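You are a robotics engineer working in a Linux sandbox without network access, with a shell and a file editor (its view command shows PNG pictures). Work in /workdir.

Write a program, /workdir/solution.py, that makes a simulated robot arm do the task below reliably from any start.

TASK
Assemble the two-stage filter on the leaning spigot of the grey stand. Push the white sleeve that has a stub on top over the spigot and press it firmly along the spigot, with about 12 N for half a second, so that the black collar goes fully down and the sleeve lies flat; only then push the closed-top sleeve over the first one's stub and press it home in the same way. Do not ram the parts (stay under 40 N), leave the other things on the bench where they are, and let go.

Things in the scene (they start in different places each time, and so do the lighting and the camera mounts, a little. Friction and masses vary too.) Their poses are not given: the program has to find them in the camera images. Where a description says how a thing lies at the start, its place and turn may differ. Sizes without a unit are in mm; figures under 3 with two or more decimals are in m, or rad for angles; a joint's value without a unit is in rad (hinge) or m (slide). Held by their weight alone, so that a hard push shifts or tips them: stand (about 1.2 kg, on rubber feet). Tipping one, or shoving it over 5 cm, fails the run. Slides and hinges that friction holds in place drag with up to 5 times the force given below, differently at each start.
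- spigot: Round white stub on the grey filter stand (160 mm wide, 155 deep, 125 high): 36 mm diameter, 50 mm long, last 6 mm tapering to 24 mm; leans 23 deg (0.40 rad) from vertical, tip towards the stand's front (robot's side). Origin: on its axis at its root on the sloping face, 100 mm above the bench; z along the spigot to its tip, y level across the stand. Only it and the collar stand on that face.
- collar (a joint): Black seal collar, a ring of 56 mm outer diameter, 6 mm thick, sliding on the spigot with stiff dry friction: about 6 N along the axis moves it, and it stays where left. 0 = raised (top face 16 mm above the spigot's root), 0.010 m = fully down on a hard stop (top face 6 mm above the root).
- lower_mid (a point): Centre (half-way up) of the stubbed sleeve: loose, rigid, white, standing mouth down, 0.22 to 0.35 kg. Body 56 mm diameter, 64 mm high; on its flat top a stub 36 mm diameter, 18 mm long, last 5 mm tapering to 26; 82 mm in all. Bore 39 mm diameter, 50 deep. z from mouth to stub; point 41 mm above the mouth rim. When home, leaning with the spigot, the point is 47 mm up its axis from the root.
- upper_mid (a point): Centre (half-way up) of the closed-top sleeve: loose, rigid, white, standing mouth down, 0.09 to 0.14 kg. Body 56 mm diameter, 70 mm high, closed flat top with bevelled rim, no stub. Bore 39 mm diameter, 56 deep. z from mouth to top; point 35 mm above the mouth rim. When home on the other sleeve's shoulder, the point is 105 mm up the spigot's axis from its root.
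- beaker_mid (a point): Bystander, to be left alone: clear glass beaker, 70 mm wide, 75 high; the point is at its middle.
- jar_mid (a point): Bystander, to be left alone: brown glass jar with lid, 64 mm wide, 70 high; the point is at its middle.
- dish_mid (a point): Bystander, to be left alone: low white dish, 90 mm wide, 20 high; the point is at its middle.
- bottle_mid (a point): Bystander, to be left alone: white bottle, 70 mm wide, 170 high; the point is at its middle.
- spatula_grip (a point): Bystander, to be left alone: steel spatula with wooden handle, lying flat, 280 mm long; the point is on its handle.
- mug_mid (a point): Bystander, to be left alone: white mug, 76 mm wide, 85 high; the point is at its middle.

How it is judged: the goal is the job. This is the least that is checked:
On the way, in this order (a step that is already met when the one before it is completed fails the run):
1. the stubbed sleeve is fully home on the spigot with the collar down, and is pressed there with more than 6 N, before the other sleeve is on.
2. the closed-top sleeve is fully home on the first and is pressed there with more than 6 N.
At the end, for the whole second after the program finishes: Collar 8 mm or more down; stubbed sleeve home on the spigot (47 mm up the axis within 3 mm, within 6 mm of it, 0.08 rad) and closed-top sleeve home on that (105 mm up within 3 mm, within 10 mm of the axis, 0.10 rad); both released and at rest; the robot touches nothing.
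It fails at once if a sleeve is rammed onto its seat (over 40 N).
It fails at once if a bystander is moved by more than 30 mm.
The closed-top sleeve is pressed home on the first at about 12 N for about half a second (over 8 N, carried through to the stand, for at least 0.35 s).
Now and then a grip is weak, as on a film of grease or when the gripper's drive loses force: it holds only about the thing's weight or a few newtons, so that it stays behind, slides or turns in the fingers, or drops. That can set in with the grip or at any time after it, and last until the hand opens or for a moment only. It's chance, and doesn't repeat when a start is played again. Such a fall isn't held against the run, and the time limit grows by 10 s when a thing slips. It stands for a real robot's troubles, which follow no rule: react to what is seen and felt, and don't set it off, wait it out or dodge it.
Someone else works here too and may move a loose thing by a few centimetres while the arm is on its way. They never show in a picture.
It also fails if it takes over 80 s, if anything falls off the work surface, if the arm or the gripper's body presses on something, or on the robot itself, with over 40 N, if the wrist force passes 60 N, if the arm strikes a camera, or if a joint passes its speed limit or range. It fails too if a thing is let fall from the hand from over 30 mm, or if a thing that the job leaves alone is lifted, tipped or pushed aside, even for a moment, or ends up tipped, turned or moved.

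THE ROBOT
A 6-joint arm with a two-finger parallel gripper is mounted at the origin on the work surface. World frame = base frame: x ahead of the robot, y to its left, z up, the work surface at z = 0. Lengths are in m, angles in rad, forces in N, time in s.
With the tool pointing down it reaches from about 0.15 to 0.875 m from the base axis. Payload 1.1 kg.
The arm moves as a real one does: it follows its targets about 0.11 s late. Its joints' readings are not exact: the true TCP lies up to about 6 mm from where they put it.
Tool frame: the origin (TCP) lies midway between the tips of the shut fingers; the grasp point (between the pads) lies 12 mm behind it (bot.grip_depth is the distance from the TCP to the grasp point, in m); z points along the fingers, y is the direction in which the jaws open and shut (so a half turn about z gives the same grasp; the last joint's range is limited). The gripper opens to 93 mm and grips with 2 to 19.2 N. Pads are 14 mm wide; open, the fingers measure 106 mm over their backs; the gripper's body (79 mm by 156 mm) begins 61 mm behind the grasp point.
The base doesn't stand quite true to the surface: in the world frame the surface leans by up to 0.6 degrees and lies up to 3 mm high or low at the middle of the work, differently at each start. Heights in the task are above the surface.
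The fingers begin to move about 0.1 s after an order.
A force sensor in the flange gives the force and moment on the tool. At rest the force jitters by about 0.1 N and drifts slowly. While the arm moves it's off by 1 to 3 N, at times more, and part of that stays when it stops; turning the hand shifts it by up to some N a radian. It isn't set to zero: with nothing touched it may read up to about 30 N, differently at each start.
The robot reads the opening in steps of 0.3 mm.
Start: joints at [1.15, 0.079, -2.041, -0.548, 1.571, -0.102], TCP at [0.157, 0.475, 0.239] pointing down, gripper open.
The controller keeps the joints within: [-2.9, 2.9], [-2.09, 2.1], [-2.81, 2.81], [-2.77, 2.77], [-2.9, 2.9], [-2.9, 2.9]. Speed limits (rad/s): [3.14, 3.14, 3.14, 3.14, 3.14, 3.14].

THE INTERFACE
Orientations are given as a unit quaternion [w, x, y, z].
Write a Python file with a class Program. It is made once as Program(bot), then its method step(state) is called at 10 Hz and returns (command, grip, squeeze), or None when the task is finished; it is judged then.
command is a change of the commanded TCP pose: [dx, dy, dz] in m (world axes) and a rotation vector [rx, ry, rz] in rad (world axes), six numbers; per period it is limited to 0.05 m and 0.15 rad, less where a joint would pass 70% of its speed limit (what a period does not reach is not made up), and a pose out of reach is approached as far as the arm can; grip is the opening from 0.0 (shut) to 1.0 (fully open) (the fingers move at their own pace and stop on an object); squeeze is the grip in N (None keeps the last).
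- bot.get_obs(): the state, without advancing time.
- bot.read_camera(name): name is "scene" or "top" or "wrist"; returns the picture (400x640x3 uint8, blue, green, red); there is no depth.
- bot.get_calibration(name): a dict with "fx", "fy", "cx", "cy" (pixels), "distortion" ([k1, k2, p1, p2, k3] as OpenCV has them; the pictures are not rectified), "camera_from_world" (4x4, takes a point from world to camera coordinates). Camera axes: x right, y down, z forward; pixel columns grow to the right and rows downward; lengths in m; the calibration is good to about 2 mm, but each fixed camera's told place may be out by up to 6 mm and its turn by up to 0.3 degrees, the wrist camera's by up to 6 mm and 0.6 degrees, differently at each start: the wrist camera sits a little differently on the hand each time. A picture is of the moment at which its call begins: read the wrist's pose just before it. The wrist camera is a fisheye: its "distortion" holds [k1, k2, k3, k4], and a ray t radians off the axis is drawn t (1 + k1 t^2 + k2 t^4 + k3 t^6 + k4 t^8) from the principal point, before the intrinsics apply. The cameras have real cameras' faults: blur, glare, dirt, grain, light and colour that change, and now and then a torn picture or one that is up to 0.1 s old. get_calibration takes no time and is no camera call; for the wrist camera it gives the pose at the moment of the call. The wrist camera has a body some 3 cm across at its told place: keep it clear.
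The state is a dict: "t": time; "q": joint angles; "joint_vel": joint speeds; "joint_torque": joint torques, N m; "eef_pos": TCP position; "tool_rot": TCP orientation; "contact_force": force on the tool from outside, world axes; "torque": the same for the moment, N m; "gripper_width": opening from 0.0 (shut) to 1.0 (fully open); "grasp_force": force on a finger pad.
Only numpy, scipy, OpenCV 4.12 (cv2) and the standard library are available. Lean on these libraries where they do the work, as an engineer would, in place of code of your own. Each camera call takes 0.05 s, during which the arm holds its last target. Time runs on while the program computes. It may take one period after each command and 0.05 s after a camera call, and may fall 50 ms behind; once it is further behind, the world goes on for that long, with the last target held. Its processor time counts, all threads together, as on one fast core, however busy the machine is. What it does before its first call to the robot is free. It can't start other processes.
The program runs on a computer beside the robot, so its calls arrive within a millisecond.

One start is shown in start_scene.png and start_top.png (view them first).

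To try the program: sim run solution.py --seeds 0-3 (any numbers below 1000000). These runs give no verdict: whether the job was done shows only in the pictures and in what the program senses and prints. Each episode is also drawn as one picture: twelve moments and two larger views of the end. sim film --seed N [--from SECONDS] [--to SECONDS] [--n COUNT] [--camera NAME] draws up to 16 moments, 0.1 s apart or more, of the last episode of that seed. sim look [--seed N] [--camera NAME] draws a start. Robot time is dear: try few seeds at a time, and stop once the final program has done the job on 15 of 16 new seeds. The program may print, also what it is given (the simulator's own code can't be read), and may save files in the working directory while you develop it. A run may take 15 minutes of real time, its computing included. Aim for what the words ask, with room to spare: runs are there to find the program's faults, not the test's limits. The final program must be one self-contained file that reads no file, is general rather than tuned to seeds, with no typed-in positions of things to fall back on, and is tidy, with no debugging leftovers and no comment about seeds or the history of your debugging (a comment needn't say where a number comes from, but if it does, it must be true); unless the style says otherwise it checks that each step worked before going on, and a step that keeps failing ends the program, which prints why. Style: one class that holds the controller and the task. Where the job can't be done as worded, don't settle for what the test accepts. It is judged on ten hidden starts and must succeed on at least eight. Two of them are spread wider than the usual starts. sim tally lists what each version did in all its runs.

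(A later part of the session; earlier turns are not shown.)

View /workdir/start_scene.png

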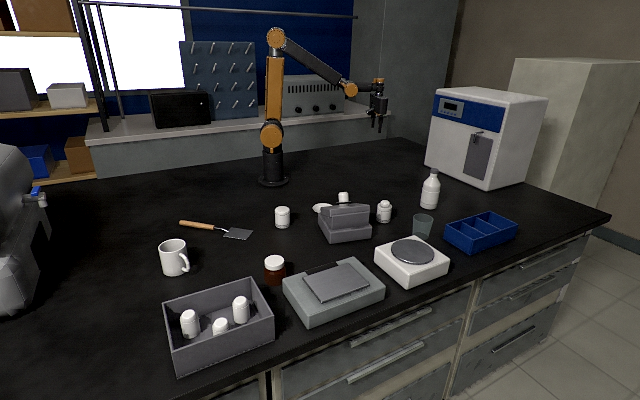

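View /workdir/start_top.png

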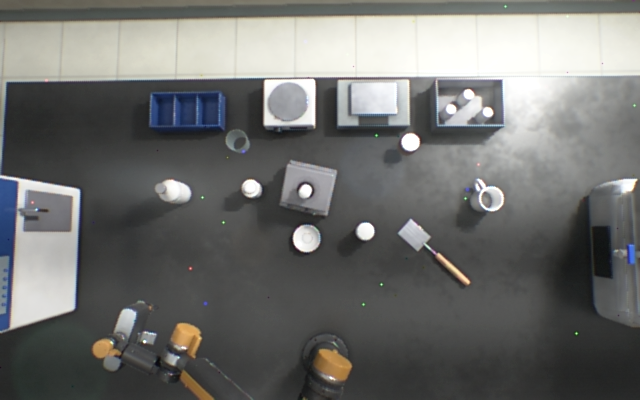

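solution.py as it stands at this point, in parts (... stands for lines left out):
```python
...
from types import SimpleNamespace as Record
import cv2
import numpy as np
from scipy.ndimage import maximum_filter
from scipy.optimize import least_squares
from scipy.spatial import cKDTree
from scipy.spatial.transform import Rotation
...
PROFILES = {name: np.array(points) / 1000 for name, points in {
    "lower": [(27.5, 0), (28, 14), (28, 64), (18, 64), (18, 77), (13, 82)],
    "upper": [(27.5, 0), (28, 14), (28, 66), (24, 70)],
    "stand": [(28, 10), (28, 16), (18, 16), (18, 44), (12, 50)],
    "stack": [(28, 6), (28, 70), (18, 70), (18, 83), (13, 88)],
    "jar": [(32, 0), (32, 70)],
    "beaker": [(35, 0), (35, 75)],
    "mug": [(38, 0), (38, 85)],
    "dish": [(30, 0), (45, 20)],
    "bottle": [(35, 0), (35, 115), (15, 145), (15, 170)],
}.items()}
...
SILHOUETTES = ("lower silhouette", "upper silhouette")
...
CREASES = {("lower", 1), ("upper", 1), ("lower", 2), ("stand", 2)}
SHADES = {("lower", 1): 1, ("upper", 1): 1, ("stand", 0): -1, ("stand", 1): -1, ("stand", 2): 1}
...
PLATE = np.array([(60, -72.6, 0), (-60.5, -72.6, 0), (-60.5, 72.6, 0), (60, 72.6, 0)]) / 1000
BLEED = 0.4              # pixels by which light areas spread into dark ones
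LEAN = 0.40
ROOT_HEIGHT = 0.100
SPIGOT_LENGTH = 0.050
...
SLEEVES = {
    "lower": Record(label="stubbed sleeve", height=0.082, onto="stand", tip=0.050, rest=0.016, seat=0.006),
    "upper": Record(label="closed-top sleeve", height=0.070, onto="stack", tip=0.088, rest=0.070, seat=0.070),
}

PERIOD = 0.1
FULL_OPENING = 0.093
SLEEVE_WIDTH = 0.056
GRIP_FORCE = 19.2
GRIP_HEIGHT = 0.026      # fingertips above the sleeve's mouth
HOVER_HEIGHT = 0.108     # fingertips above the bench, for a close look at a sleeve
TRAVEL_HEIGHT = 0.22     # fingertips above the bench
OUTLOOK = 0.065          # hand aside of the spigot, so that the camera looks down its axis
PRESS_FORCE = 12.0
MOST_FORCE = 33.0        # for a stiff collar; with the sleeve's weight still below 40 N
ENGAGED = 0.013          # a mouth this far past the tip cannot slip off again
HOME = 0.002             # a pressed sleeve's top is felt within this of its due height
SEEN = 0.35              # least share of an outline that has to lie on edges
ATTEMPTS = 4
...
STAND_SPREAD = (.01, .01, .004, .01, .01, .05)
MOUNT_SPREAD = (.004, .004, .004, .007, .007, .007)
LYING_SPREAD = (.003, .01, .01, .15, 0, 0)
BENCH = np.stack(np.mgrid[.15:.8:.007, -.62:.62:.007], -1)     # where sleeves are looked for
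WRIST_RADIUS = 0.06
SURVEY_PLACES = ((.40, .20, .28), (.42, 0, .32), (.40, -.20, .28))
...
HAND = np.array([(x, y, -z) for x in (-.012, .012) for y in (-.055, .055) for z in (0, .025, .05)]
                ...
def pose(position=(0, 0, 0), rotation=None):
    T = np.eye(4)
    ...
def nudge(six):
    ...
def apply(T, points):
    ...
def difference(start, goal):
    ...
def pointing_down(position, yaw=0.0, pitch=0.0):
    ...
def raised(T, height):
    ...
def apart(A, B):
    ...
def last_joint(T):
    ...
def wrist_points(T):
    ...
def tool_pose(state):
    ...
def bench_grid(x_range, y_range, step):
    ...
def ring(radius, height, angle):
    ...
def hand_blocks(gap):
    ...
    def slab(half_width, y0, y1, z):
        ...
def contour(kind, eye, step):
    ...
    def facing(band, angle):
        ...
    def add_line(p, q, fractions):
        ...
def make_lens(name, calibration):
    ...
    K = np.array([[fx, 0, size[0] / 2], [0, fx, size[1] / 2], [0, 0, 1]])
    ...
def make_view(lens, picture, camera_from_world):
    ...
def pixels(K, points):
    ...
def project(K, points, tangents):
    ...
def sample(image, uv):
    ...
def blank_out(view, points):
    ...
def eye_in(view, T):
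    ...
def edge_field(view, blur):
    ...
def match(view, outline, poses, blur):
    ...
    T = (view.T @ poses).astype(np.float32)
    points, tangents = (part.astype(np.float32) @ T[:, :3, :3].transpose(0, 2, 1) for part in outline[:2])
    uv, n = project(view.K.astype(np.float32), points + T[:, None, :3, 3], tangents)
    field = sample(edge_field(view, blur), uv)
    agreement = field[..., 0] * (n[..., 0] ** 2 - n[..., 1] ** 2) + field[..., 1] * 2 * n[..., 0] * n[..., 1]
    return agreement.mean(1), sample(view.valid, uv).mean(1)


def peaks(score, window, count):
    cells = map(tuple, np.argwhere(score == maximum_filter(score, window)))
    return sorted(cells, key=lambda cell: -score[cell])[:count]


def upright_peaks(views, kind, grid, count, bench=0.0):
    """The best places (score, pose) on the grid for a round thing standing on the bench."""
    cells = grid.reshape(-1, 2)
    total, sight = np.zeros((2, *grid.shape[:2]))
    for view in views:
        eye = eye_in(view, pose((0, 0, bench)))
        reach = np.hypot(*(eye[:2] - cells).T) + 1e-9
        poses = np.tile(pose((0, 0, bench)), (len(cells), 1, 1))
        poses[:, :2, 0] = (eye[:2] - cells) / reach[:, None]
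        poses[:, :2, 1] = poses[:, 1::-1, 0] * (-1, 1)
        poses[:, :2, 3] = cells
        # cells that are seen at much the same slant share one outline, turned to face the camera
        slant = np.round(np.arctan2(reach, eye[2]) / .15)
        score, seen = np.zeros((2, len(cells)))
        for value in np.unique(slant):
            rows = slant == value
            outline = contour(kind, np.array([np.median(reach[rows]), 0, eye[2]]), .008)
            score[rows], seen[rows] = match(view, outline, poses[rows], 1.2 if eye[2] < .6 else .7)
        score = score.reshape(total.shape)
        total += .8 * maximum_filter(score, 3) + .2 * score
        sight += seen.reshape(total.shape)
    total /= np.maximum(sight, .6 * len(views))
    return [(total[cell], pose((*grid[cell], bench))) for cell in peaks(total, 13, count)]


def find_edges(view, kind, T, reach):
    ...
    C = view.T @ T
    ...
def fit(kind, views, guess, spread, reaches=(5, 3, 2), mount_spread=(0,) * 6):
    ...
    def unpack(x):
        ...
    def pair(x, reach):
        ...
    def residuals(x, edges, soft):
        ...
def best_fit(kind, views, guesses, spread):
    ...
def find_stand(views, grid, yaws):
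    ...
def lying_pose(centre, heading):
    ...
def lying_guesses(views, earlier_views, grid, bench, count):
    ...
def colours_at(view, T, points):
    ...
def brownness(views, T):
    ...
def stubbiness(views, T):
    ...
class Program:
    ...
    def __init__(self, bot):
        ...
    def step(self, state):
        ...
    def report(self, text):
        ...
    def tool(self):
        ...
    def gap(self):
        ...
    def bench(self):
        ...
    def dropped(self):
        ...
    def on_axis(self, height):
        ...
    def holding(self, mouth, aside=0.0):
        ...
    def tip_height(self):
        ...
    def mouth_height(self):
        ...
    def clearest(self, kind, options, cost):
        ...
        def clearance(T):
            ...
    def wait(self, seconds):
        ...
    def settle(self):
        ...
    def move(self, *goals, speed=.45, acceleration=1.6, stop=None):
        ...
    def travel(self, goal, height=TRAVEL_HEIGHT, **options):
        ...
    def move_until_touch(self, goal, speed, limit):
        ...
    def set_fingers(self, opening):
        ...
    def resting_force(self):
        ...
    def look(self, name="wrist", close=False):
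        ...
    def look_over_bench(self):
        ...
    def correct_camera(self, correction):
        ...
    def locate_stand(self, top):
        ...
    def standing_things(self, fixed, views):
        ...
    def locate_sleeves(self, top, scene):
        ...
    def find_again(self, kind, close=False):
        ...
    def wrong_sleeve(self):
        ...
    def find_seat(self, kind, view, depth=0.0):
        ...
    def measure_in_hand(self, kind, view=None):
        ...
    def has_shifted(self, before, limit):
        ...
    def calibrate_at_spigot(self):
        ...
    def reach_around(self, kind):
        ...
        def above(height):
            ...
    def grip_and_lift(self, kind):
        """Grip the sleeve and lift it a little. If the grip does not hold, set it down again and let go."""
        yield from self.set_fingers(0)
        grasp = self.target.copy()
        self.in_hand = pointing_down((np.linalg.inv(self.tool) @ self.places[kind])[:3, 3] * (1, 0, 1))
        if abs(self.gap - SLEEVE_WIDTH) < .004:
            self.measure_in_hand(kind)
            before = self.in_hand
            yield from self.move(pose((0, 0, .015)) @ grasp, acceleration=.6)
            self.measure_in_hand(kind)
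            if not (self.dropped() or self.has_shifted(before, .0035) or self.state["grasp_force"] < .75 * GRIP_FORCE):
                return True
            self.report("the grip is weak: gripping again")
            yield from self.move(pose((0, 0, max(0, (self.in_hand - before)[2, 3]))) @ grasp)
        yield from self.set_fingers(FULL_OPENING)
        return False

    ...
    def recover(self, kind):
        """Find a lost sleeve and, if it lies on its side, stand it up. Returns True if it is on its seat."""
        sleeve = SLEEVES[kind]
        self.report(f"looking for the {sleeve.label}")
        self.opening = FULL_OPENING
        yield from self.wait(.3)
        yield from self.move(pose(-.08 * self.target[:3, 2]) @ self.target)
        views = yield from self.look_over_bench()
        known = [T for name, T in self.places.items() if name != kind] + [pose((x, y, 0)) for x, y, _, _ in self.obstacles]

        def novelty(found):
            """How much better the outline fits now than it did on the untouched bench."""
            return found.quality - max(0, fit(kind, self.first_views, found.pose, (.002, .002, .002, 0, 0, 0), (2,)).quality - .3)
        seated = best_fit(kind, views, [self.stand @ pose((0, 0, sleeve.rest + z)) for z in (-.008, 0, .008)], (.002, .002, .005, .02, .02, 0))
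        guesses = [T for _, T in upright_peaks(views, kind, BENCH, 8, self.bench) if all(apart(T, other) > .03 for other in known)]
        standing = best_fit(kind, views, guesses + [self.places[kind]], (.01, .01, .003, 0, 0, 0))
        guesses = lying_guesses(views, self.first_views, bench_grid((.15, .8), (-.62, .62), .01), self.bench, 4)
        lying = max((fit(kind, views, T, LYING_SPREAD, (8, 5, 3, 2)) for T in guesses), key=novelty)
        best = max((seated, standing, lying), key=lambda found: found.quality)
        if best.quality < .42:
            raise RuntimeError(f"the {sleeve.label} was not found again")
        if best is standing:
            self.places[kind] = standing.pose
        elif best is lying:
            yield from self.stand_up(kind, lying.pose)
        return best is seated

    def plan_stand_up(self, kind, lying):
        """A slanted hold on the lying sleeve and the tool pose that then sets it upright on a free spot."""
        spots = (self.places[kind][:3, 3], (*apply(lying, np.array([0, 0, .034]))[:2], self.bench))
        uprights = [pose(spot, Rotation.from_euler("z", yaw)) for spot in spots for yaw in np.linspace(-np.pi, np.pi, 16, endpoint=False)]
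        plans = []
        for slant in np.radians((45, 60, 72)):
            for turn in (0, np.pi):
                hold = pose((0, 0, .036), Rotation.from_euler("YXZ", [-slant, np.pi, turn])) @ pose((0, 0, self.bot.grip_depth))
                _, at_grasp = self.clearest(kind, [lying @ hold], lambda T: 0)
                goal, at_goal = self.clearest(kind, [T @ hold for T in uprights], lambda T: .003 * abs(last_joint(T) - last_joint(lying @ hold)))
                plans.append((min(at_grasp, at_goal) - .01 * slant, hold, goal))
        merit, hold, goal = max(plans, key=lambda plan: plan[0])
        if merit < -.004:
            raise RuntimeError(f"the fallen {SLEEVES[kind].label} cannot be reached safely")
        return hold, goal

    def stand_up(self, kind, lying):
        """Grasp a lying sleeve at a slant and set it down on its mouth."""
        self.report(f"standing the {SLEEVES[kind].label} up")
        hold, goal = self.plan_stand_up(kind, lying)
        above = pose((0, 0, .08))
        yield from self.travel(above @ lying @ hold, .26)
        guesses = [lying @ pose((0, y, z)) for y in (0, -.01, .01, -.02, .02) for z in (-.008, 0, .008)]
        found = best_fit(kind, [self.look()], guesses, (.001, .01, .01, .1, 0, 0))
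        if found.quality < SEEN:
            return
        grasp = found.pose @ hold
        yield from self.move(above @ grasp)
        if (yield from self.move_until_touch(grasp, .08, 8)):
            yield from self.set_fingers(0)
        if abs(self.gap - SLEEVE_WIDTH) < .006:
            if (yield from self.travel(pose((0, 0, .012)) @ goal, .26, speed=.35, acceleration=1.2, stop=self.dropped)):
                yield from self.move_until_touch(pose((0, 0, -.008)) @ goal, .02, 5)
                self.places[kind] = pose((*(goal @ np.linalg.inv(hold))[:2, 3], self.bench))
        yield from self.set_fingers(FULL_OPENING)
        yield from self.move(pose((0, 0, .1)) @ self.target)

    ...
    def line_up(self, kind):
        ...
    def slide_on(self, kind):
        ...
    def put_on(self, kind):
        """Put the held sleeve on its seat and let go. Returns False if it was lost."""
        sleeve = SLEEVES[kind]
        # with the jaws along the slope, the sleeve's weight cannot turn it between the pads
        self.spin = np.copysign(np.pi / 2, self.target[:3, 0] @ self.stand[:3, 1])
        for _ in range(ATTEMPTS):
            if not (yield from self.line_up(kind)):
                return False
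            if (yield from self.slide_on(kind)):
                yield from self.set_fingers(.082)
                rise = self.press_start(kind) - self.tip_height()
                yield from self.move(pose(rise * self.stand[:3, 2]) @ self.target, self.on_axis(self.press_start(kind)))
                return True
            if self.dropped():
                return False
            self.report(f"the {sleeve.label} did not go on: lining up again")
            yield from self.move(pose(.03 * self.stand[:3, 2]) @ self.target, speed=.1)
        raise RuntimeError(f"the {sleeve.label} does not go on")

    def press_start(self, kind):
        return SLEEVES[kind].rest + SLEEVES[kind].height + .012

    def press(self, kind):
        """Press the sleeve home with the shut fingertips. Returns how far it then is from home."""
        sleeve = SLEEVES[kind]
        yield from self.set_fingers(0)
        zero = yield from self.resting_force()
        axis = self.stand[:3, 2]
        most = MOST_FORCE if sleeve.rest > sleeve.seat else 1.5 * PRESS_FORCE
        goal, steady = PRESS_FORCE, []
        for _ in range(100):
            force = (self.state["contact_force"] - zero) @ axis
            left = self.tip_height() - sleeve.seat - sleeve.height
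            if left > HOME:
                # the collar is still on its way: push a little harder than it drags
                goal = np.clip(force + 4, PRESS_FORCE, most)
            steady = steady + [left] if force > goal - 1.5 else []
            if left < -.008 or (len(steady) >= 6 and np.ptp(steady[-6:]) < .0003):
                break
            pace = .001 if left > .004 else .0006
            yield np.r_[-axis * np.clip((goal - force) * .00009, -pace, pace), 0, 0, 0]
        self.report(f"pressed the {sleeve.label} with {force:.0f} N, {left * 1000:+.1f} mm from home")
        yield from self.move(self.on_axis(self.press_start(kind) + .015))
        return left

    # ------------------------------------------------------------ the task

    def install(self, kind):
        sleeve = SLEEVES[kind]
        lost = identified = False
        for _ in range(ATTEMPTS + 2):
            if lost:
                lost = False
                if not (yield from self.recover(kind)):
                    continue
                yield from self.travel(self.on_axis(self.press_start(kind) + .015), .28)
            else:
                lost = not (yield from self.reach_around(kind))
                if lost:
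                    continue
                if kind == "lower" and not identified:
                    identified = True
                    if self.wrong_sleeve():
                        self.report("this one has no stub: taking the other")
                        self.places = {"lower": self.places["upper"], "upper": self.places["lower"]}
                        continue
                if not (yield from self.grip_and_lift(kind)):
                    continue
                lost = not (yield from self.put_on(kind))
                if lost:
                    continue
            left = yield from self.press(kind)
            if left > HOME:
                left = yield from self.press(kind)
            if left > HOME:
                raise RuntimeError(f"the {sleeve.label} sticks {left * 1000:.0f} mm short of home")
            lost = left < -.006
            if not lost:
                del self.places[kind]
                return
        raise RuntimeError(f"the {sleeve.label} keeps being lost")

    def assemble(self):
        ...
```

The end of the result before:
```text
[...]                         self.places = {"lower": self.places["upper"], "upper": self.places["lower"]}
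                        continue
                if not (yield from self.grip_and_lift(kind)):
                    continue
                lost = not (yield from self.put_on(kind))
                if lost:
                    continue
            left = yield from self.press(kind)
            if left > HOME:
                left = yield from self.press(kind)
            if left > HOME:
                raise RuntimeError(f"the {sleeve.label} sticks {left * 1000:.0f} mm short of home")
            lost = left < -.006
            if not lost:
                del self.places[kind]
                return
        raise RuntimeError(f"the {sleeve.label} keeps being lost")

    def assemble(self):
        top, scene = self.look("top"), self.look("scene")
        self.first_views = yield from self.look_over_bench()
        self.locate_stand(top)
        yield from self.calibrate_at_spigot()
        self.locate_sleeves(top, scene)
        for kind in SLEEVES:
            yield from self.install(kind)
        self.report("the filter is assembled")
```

```bash
cd /workdir; python3 - <<'E'
s=open('debug_version.py').read()
def rep(a,b):
    global s
    assert s.count(a)>=1,a
    s=s.replace(a,b)
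rep('''        yield from self.set_fingers(0)
        zero = yield from self.resting_force()
        axis = self.stand[:3, 2]
        most''','''        yield from self.set_fingers(0)
        if self.gap > .01:
            # the sleeve has stopped so high that the fingers closed on it
            yield from self.set_fingers(RELEASE_OPENING)
            yield from self.move(self.on_axis(self.press_start(kind) + .03))
            yield from self.set_fingers(0)
        zero = yield from self.resting_force()
        axis = self.stand[:3, 2]
        most''')
rep("self.set_fingers(.082)","self.set_fingers(RELEASE_OPENING)")
rep("SLEEVE_WIDTH = 0.056\n","RELEASE_OPENING = 0.082\nSLEEVE_WIDTH = 0.056\n")
rep("        for _ in range(100):\n            force","        for _ in range(130):\n            force")
rep('''        seated = best_fit(kind, views, [self.stand @ pose((0, 0, sleeve.rest + z)) for z in (-.008, 0, .008)], (.002, .002, .005, .02, .02, 0))''','''
        guesses = [self.stand @ pose((0, 0, sleeve.rest + z)) for z in (-.008, 0, .008)]
        seated = best_fit(kind, views, guesses, (.002, .002, .005, .02, .02, 0))''')
rep('''        uprights = [pose(spot, Rotation.from_euler("z", yaw)) for spot in spots for yaw in np.linspace(-np.pi, np.pi, 16, endpoint=False)]''','''        yaws = np.linspace(-np.pi, np.pi, 16, endpoint=False)
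        uprights = [pose(spot, Rotation.from_euler("z", yaw)) for spot in spots for yaw in yaws]''')
rep('''[T @ hold for T in uprights], lambda T''','''[T @ hold for T in uprights],
                                              lambda T''')
rep('''    def press_start(self, kind):
''','''    def press_start(self, kind):
        """Height on the axis at which the fingers shut, clear of the sleeve's top."""
''')
rep('''    def install(self, kind):
''','''    def install(self, kind):
        """Get one sleeve home, starting again after a weak grip or a fall."""
''')
rep("np.hypot(*(eye[:2] - cells).T)","np.hypot(*(eye[:2] - cells).T)")
rep('''        """The best places''' if False else "def peaks(score, window, count):\n",'''def peaks(score, window, count):
    """The cells of the highest local maxima."""
''')
open('debug_version.py','w').write(s)
open('solution.py','w').write(''.join(l for l in s.splitlines(True) if '# DBG' not in l))
E
awk 'length>128{print FNR": "$0}' solution.py; sed -n 316,480p solution.py
```

```text
401:     return [lying_pose((*grid[cell], bench + .028), heading[cell] + turn) for cell in peaks(score, 5, count) for turn in (0, np.pi)]
594:         return (yield from self.move(goal, speed=speed, stop=lambda: np.linalg.norm(self.state["contact_force"] - zero) > limit))
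653:                 own, rival = (max((fit(kind, views, guess, (.01, .01, .003, 0, 0, 0)) for kind in kinds), key=lambda f: f.quality)
732:                 poses = np.array([turned @ pose((x, 0, -z)) for z in np.arange(.014, .08, .003) for x in np.arange(-.009, .01, .003)])
858:             return found.quality - max(0, fit(kind, self.first_views, found.pose, (.002, .002, .002, 0, 0, 0), (2,)).quality - .3)
862:         guesses = [T for _, T in upright_peaks(views, kind, BENCH, 8, self.bench) if all(apart(T, other) > .03 for other in known)]
    gx, gy = sample(view.gx, line), sample(view.gy, line)
    slope = gx * n[:, :1] + gy * n[:, 1:]
    across = np.where(shades[:, None] == 0, np.abs(slope), slope * shades[:, None])
    inner = across[:, 1:-1]
    is_edge = ((inner >= across[:, :-2]) & (inner > across[:, 2:])
               & (inner > .85 * np.hypot(gx, gy)[:, 1:-1]) & (inner > .8 * view.noise))
    merit = np.sqrt(is_edge * inner) * np.exp(-(offsets[1:-1] / reach) ** 2)
    best = merit.argmax(1) + 1
    before, peak, after = (across[np.arange(len(uv)), best + k] for k in (-1, 0, 1))
    offset = offsets[best] + .25 * (after - before) / np.maximum(2 * peak - before - after, 1e-6)
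    offset += BLEED * np.sign(slope[np.arange(len(uv)), best])
    in_sight = sample(view.valid, line).mean(1) > .8
    keep = in_sight & (merit.max(1) > 0)
    return Record(points=points[keep], uv=(uv + offset[:, None] * n)[keep], normals=n[keep], offset=offset[keep],
                  weight=(peak / np.hypot(peak, 2 * view.noise))[keep], seen=in_sight.sum(), total=len(uv))


def fit(kind, views, guess, spread, reaches=(5, 3, 2), mount_spread=(0,) * 6):
    """Fit a pose, and if asked a correction of the camera's mount, to the edges in the views.

    The spreads say how far each shift and turn (in the thing's or the camera's frame) may be
    out; 0 holds it fixed. `quality` is the share of the outline that lies on an edge.
    """
    spread = np.r_[spread, mount_spread]
    free = spread > 0

    def unpack(x):
        terms = np.zeros(12)
        terms[free] = x * spread[free]
        return guess @ nudge(terms[:6]), nudge(terms[6:])

    def pair(x, reach):
        T, mount = unpack(x)
        return [find_edges(view, kind, np.linalg.inv(view.T) @ mount @ view.T @ T, reach) for view in views]

    def residuals(x, edges, soft):
        T, mount = unpack(x)
        miss = np.concatenate([((pixels(view.K, apply(mount @ view.T @ T, e.points)) - e.uv) * e.normals).sum(1)
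                               for view, e in zip(views, edges)])
        # Cauchy loss on the edges alone: the prior has to stay quadratic
        miss = np.sign(miss) * soft * np.sqrt(np.log1p((miss / soft) ** 2))
        return np.r_[1.5 * x, np.concatenate([e.weight for e in edges]) * miss]

    x = np.zeros(free.sum())
    for reach in reaches:
        x = least_squares(residuals, x, args=(pair(x, reach), .3 * reach), max_nfev=6).x
    edges = pair(x, 2)
    T, mount = unpack(x)
    seen = max(sum(e.seen for e in edges), .4 * sum(e.total for e in edges))
    return Record(pose=T, mount=mount, quality=sum(e.weight[np.abs(e.offset) < 1.2].sum() for e in edges) / seen)


def best_fit(kind, views, guesses, spread):
    return max((fit(kind, views, guess, spread, (6, 4, 2)) for guess in guesses), key=lambda found: found.quality)


def find_stand(views, grid, yaws):
    """The spigot's frame that agrees best with the views, over a grid of places and turns."""
    cells = grid.reshape(-1, 2)
    outline = contour("stand", np.array([0, 0, 1.0]), .01)
    found = []
    for yaw in yaws:
        poses = np.tile(pose((0, 0, ROOT_HEIGHT), Rotation.from_euler("ZY", [yaw, -LEAN])), (len(cells), 1, 1))
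        poses[:, :2, 3] = cells
        score = sum(match(view, outline, poses, 1.5)[0] for view in views)
        found.append((score.max(), poses[score.argmax()]))
    return max(found, key=lambda item: item[0])[1]


def lying_pose(centre, heading):
    """A sleeve on its side with the middle of its body here, its top end towards `heading`."""
    return pose(centre, Rotation.from_euler("ZY", [heading, np.pi / 2])) @ pose((0, 0, -.034))


def lying_guesses(views, earlier_views, grid, bench, count):
    """Poses, either way round, of what most looks like a sleeve on its side and was not there earlier."""
    outline = contour("upper", np.array([-1.0, 0, .034]), .008)
    headings = np.linspace(0, np.pi, 12, endpoint=False)
    scores = []
    for heading in headings:
        poses = np.tile(lying_pose((0, 0, bench + .028), heading), (grid.size // 2, 1, 1))
        poses[:, :2, 3] += grid.reshape(-1, 2)
        now, earlier = (np.sum([match(view, outline, poses, 2.0)[0] for view in group], 0) for group in (views, earlier_views))
        scores.append((now - np.maximum(earlier, 0)).reshape(grid.shape[:2]))
    score, heading = np.max(scores, 0), headings[np.argmax(scores, 0)]
    return [lying_pose((*grid[cell], bench + .028), heading[cell] + turn) for cell in peaks(score, 5, count) for turn in (0, np.pi)]


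def colours_at(view, T, points):
    """The picture's colours at those of a thing's points that are in sight."""
    uv = pixels(view.K, apply(view.T @ T, points))[None]
    return sample(view.colour, uv)[0][sample(view.valid, uv)[0] > 0].astype(float)


def brownness(views, T):
    """How much redder than blue a standing thing's wall is: near 0 for the white sleeves."""
    values = []
    for view in views:
        eye = eye_in(view, T)
        angles = np.arctan2(eye[1], eye[0]) + np.linspace(-.5, .5, 5)
        wall = colours_at(view, T, np.vstack([ring(.028, z, angles) for z in (.02, .03, .04)]))
        if len(wall) > 8:
            blue, _, red = np.median(wall, 0)
            values.append((red - blue) / (red + blue + 20))
    return np.mean(values) if values else 0.0


def stubbiness(views, T):
    """Larger for the stubbed sleeve, whose outline differs and whose top is not evenly lit."""
    angles = np.linspace(0, 2 * np.pi, 20, endpoint=False)
    face = np.vstack([ring(r, .07, angles) for r in (.008, .012, .016, .019)])
    values = []
    for view in views:
        lower, upper = (fit(kind, [view], T, (.003, .003, .002, 0, 0, 0), (3, 2)) for kind in SILHOUETTES)
        top = colours_at(view, upper.pose, face).sum(1)
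        eye = eye_in(view, T)
        from_above = len(top) > 60 and eye[2] > .7 * np.hypot(*eye[:2])
        if lower.quality + upper.quality > .4:
            values.append(lower.quality - upper.quality + (3 * min(top.std() / (top.mean() + 1), .1) if from_above else 0))
    return np.mean(values) if values else 0.0


# ---------------------------------------------------------------- controller and task

class Program:
    """The task is one generator: each `yield` hands one period's command to the arm."""

    def __init__(self, bot):
        self.bot = bot
        self.lenses = {name: make_lens(name, bot.get_calibration(name)) for name in ("top", "scene", "wrist")}
        self.state = None
        self.target = None          # the commanded tool pose
        self.opening = FULL_OPENING
        self.mount = np.eye(4)      # correction of the wrist camera's told pose
        self.stand = None           # the spigot's frame
        self.spin = -np.pi / 2      # the hand's turn about the spigot
        self.places = {}            # poses of the sleeves that are still on the bench
        self.certainty = 0.0        # how clearly the survey told the two sleeves apart
        self.obstacles = []         # (x, y, radius, height) of the other things
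        self.first_views = []       # the wrist pictures of the untouched bench
        self.in_hand = None         # the held sleeve's pose in the tool frame
        self.task = self.assemble()

    def step(self, state):
        self.state = state
        if self.target is None:
            self.target = tool_pose(state)
        try:
            command = next(self.task)
        except StopIteration:
            return None
        except RuntimeError as reason:
            self.report(f"giving up: {reason}")
            return None
        self.target[:3, :3] = Rotation.from_rotvec(command[3:]).as_matrix() @ self.target[:3, :3]
        self.target[:3, 3] += command[:3]
        return command, self.opening / FULL_OPENING, GRIP_FORCE

    def report(self, text):
        print(f"{self.state['t']:5.1f} s  {text}")

    # ------------------------------------------------------------ where things are

    @property
    def tool(self):
```

```bash
cd /workdir; python3 - <<'E'
s=open('debug_version.py').read()
def rep(a,b):
    global s
    assert s.count(a)>=1,a
    s=s.replace(a,b)
rep('''    """How much redder than blue a standing thing's wall is: near 0 for the white sleeves."""
    values = []
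''','''    """How much redder a standing thing's wall is than the picture as a whole: near 0 for the white sleeves."""
    def redness(colours):
        blue, _, red = np.median(colours, 0)
        return (red - blue) / (red + blue + 20)

    values = []
''')
rep('''            blue, _, red = np.median(wall, 0)
            values.append((red - blue) / (red + blue + 20))''','''            values.append(redness(wall) - max(0, redness(view.colour[::10, ::10].reshape(-1, 3))))''')
rep("heading[cell] + turn) for cell","heading[cell] + turn)\n            for cell")
rep('''        return (yield from self.move(goal, speed=speed, stop=lambda: np.linalg.norm(self.state["contact_force"] - zero) > limit))''','''
        def touched():
            return np.linalg.norm(self.state["contact_force"] - zero) > limit
        return (yield from self.move(goal, speed=speed, stop=touched))''')
rep("for kind in kinds), key=lambda f: f.quality)\n                              for kinds","for kind in kinds),\n                                  key=lambda found: found.quality) for kinds")
rep("pose((x, 0, -z)) for z in np.arange(.014","pose((x, 0, -z))\n                                  for z in np.arange(.014")
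rep('''            return found.quality - max(0, fit(kind, self.first_views, found.pose, (.002, .002, .002, 0, 0, 0), (2,)).quality - .3)''','''            earlier = fit(kind, self.first_views, found.pose, (.002, .002, .002, 0, 0, 0), (2,))
            return found.quality - max(0, earlier.quality - .3)''')
rep("8, self.bench) if all(apart","8, self.bench)\n                   if all(apart")
open('debug_version.py','w').write(s)
open('solution.py','w').write(''.join(l for l in s.splitlines(True) if '# DBG' not in l))
E
python3 -m pyflakes solution.py; sim run solution.py --seeds 100-107 | grep -v drawn | cut -c1-200
```

```text
seed 100: ran (46.87 s, 2.82 s of it while the program computed)
  peaks (forces smoothed over 0.04 s; joint_speed as a share of its limit): {'wrist_N': 17.55, 'joint_speed': 0.56}
  printed:
      4.0 s  stand at [ 0.526 -0.028]
     10.1 s  stubbed sleeve at [0.496 0.173]
     10.1 s  closed-top sleeve at [ 0.516 -0.274]
     28.8 s  pressed the stubbed sleeve with 14 N, -0.0 mm from home
     45.0 s  pressed the closed-top sleeve with 13 N, -0.2 mm from home
     45.6 s  the filter is assembled
seed 101: ran (48.12 s, 2.47 s of it while the program computed)
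  peaks (forces smoothed over 0.04 s; joint_speed as a share of its limit): {'wrist_N': 13.25, 'joint_speed': 0.63}
  printed:
      4.0 s  stand at [0.626 0.044]
     10.4 s  stubbed sleeve at [ 0.455 -0.242]
     10.4 s  closed-top sleeve at [0.492 0.413]
     29.9 s  pressed the stubbed sleeve with 13 N, -0.2 mm from home
     46.2 s  pressed the closed-top sleeve with 13 N, -0.2 mm from home
     46.8 s  the filter is assembled
seed 102: ran (48.68 s, 2.62 s of it while the program computed)
  peaks (forces smoothed over 0.04 s; joint_speed as a share of its limit): {'wrist_N': 17.39, 'joint_speed': 0.57}; upsets: ['lower_stage was moved 26 mm at 11.7 s']
  printed:
      4.0 s  stand at [0.544 0.042]
      9.5 s  stubbed sleeve at [ 0.492 -0.275]
      9.5 s  closed-top sleeve at [0.445 0.27 ]
     31.0 s  pressed the stubbed sleeve with 15 N, -0.1 mm from home
     46.8 s  pressed the closed-top sleeve with 13 N, -0.2 mm from home
     47.4 s  the filter is assembled
seed 103: ran (50.52 s, 2.52 s of it while the program computed)
  peaks (forces smoothed over 0.04 s; joint_speed as a share of its limit): {'wrist_N': 20.84, 'joint_speed': 0.62}; upsets: ['lower_stage was moved 18 mm at 12.5 s']
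  printed:
      4.0 s  stand at [0.471 0.039]
     10.2 s  stubbed sleeve at [0.625 0.269]
     10.2 s  closed-top sleeve at [ 0.457 -0.356]
     31.2 s  pressed the stubbed sleeve with 16 N, -0.1 mm from home
     48.6 s  pressed the closed-top sleeve with 14 N, -0.3 mm from home
     49.2 s  the filter is assembled
seed 104: ran (50.34 s, 2.49 s of it while the program computed)
  peaks (forces smoothed over 0.04 s; joint_speed as a share of its limit): {'wrist_N': 14.6, 'joint_speed': 0.59}
  printed:
      4.0 s  stand at [0.607 0.108]
     10.6 s  stubbed sleeve at [0.431 0.254]
     10.6 s  closed-top sleeve at [ 0.485 -0.325]
     30.6 s  pressed the stubbed sleeve with 14 N, -0.2 mm from home
     48.4 s  pressed the closed-top sleeve with 12 N, -0.4 mm from home
     49.0 s  the filter is assembled
seed 105: ran (49.08 s, 2.67 s of it while the program computed)
  peaks (forces smoothed over 0.04 s; joint_speed as a share of its limit): {'wrist_N': 13.51, 'joint_speed': 0.58}; upsets: ['lower_stage was moved 29 mm at 13.0 s']
  printed:
      4.0 s  stand at [0.616 0.043]
     10.2 s  stubbed sleeve at [ 0.443 -0.372]
     10.2 s  closed-top sleeve at [0.51  0.249]
     31.8 s  pressed the stubbed sleeve with 13 N, -0.0 mm from home
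     47.2 s  pressed the closed-top sleeve with 12 N, -0.1 mm from home
     47.8 s  the filter is assembled
seed 106: ran (48.47 s, 2.72 s of it while the program computed)
  peaks (forces smoothed over 0.04 s; joint_speed as a share of its limit): {'wrist_N': 14.58, 'joint_speed': 0.63}
  printed:
      4.0 s  stand at [ 0.619 -0.024]
     10.2 s  stubbed sleeve at [0.595 0.114]
     10.2 s  closed-top sleeve at [ 0.45  -0.268]
     30.2 s  pressed the stubbed sleeve with 14 N, -0.1 mm from home
     46.6 s  pressed the closed-top sleeve with 13 N, -0.1 mm from home
     47.2 s  the filter is assembled
seed 107: ran (47.89 s, 2.69 s of it while the program computed)
  peaks (forces smoothed over 0.04 s; joint_speed as a share of its limit): {'wrist_N': 15.57, 'joint_speed': 0.6}
  printed:
      4.0 s  stand at [ 0.593 -0.068]
      9.7 s  stubbed sleeve at [ 0.407 -0.299]
      9.7 s  closed-top sleeve at [0.477 0.162]
     30.3 s  pressed the stubbed sleeve with 15 N, -0.1 mm from home
     46.0 s  pressed the closed-top sleeve with 12 N, -0.1 mm from home
     46.6 s  the filter is assembled
8 run
```

```bash
cd /workdir; sim run solution.py --seeds 108-115 | grep -vE "drawn| at \[" | cut -c1-200; python3 -c "
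import cv2,glob,numpy as np,os
L=[]
for s in range(100,116):
    im=cv2.imread(max(glob.glob(f'pics/film_*_{s}.png'),key=os.path.getmtime)); a=cv2.resize(im[450:675,900:1200][50:190,60:240],(270,210)); b=cv2.resize(im[-450:,:600][60:340,180:440],(195,210)); L.append(np.hstack([a,b]))
cv2.imwrite('m.png',np.vstack([np.hstack(L[i:i+4]) for i in range(0,16,4)]))"; sim tally | tail -25
```

View /workdir/m.png

```text
seed 108: ran (47.06 s, 2.76 s of it while the program computed)
  peaks (forces smoothed over 0.04 s; joint_speed as a share of its limit): {'wrist_N': 16.01, 'joint_speed': 0.55}; upsets: ['lower_stage was moved 27 mm at 7.3 s']
  printed:
     29.6 s  pressed the stubbed sleeve with 15 N, -0.2 mm from home
     45.2 s  pressed the closed-top sleeve with 13 N, -0.2 mm from home
     45.8 s  the filter is assembled
seed 109: ran (47.05 s, 2.3 s of it while the program computed)
  peaks (forces smoothed over 0.04 s; joint_speed as a share of its limit): {'wrist_N': 19.91, 'joint_speed': 0.6}
  printed:
     29.4 s  pressed the stubbed sleeve with 15 N, -0.1 mm from home
     45.1 s  pressed the closed-top sleeve with 13 N, -0.2 mm from home
     45.8 s  the filter is assembled
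seed 110: ran (50.12 s, 3.07 s of it while the program computed)
  peaks (forces smoothed over 0.04 s; joint_speed as a share of its limit): {'wrist_N': 14.76, 'joint_speed': 0.59}
  printed:
     32.5 s  pressed the stubbed sleeve with 14 N, -0.1 mm from home
     48.2 s  pressed the closed-top sleeve with 12 N, -0.2 mm from home
     48.8 s  the filter is assembled
seed 111: ran (47.22 s, 2.37 s of it while the program computed)
  peaks (forces smoothed over 0.04 s; joint_speed as a share of its limit): {'wrist_N': 14.17, 'joint_speed': 0.55}
  printed:
     29.9 s  pressed the stubbed sleeve with 14 N, -0.3 mm from home
     45.3 s  pressed the closed-top sleeve with 12 N, -0.6 mm from home
     45.9 s  the filter is assembled
seed 112: ran (49.38 s, 2.73 s of it while the program computed)
  peaks (forces smoothed over 0.04 s; joint_speed as a share of its limit): {'wrist_N': 15.2, 'joint_speed': 0.58}
  printed:
     30.8 s  pressed the stubbed sleeve with 15 N, -0.1 mm from home
     47.5 s  pressed the closed-top sleeve with 13 N, -0.2 mm from home
     48.1 s  the filter is assembled
seed 113: ran (47.47 s, 2.62 s of it while the program computed)
  peaks (forces smoothed over 0.04 s; joint_speed as a share of its limit): {'wrist_N': 17.04, 'joint_speed': 0.61}
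  printed:
     29.4 s  pressed the stubbed sleeve with 14 N, -0.5 mm from home
     45.6 s  pressed the closed-top sleeve with 13 N, -0.7 mm from home
     46.2 s  the filter is assembled
seed 114: ran (49.18 s, 2.63 s of it while the program computed)
  peaks (forces smoothed over 0.04 s; joint_speed as a share of its limit): {'wrist_N': 14.56, 'joint_speed': 0.59}
  printed:
     30.7 s  pressed the stubbed sleeve with 14 N, -0.8 mm from home
     47.3 s  pressed the closed-top sleeve with 12 N, -0.8 mm from home
     47.9 s  the filter is assembled
seed 115: ran (46.6 s, 2.45 s of it while the program computed)
  peaks (forces smoothed over 0.04 s; joint_speed as a share of its limit): {'wrist_N': 15.42, 'joint_speed': 0.62}
  printed:
     28.8 s  pressed the stubbed sleeve with 15 N, -0.3 mm from home
     44.7 s  pressed the closed-top sleeve with 13 N, -0.3 mm from home
     45.3 s  the filter is assembled
8 run
version 1, probe0.py: 1 runs, on seeds 1; peak wrist force 0 N, highest fall 0 mm, largest shift of a thing to be left alone 0 mm
version 2, probe1.py: 6 runs, on seeds 1-6; peak wrist force 1 N, highest fall 0 mm, largest shift of a thing to be left alone 0 mm
version 3, dev.py: 1 runs, on seeds 3; peak wrist force 13 N, highest fall 0 mm, largest shift of a thing to be left alone 0 mm
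version 4, dev.py: 4 runs, on seeds 10-13; peak wrist force 19 N, highest fall 6 mm, largest shift of a thing to be left alone 0 mm
version 5, dev.py: 8 runs, on seeds 14-21; peak wrist force 19 N, highest fall 0 mm, largest shift of a thing to be left alone 0 mm
version 6, dev.py: 4 runs, on seeds 17,22-24; peak wrist force 17 N, highest fall 0 mm, largest shift of a thing to be left alone 0 mm
version 7, dev.py: 4 runs, on seeds 25-28; peak wrist force 15 N, highest fall 167 mm, largest shift of a thing to be left alone 14 mm
version 8, dev.py: 4 runs, on seeds 25-26,28-29; peak wrist force 15 N, highest fall 166 mm, largest shift of a thing to be left alone 64 mm
version 9, dev.py: 8 runs, on seeds 30-37; peak wrist force 20 N, highest fall 0 mm, largest shift of a thing to be left alone 0 mm
version 10, solution.py as it stands: 16 runs, on seeds 100-115; peak wrist force 21 N, highest fall 0 mm, largest shift of a thing to be left alone 0 mm
```

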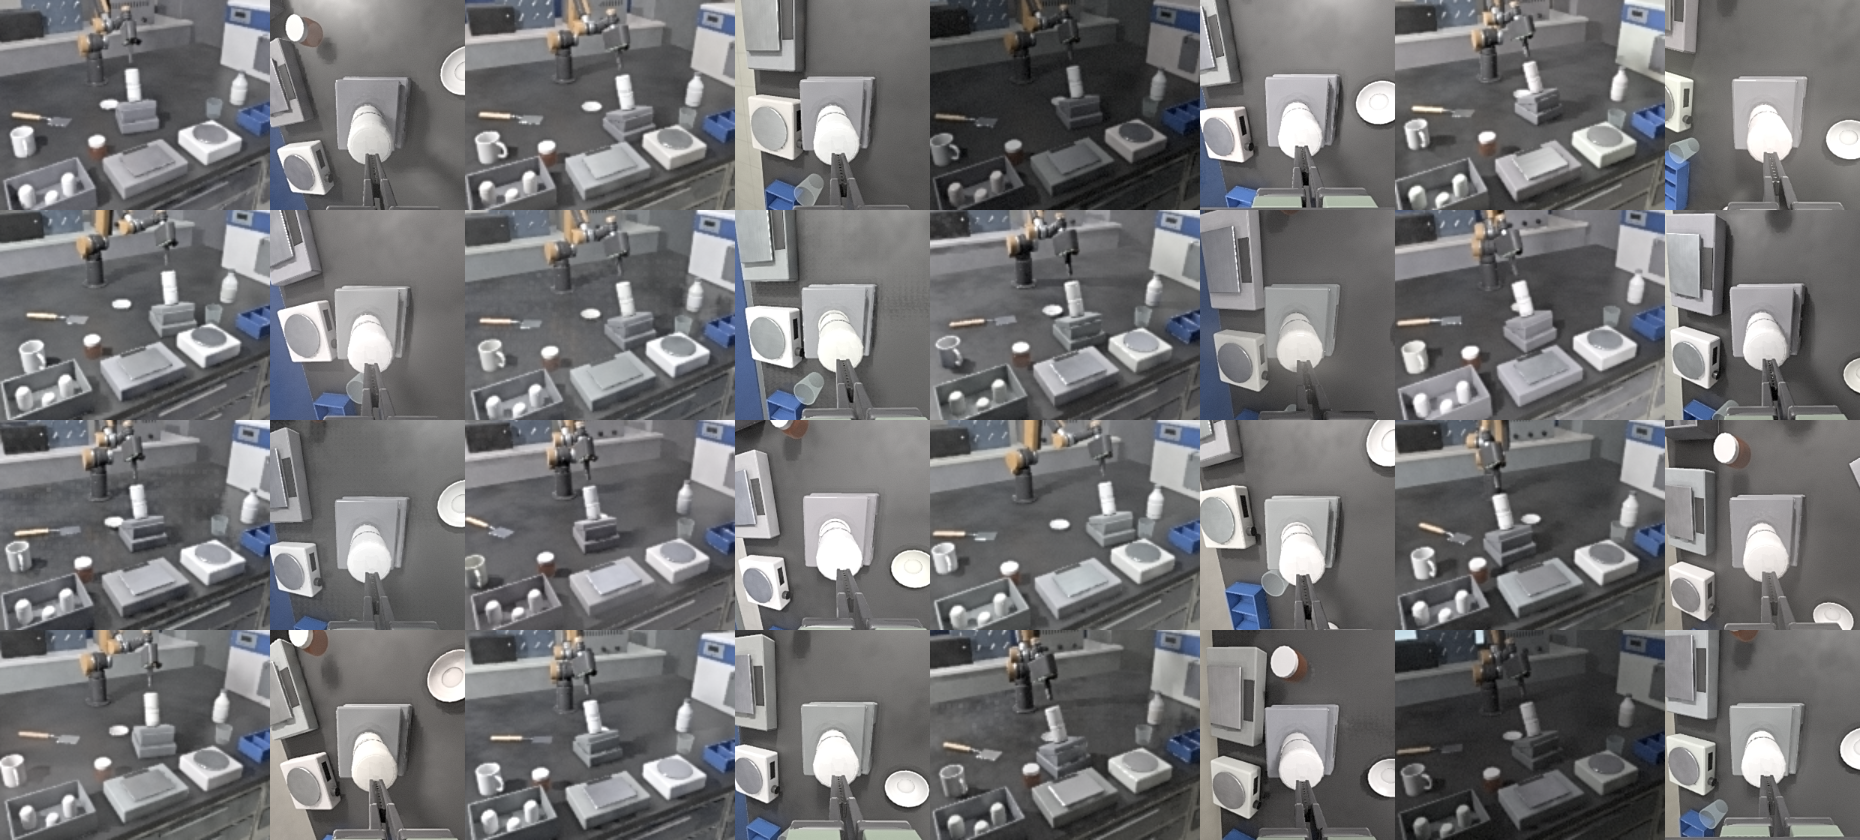

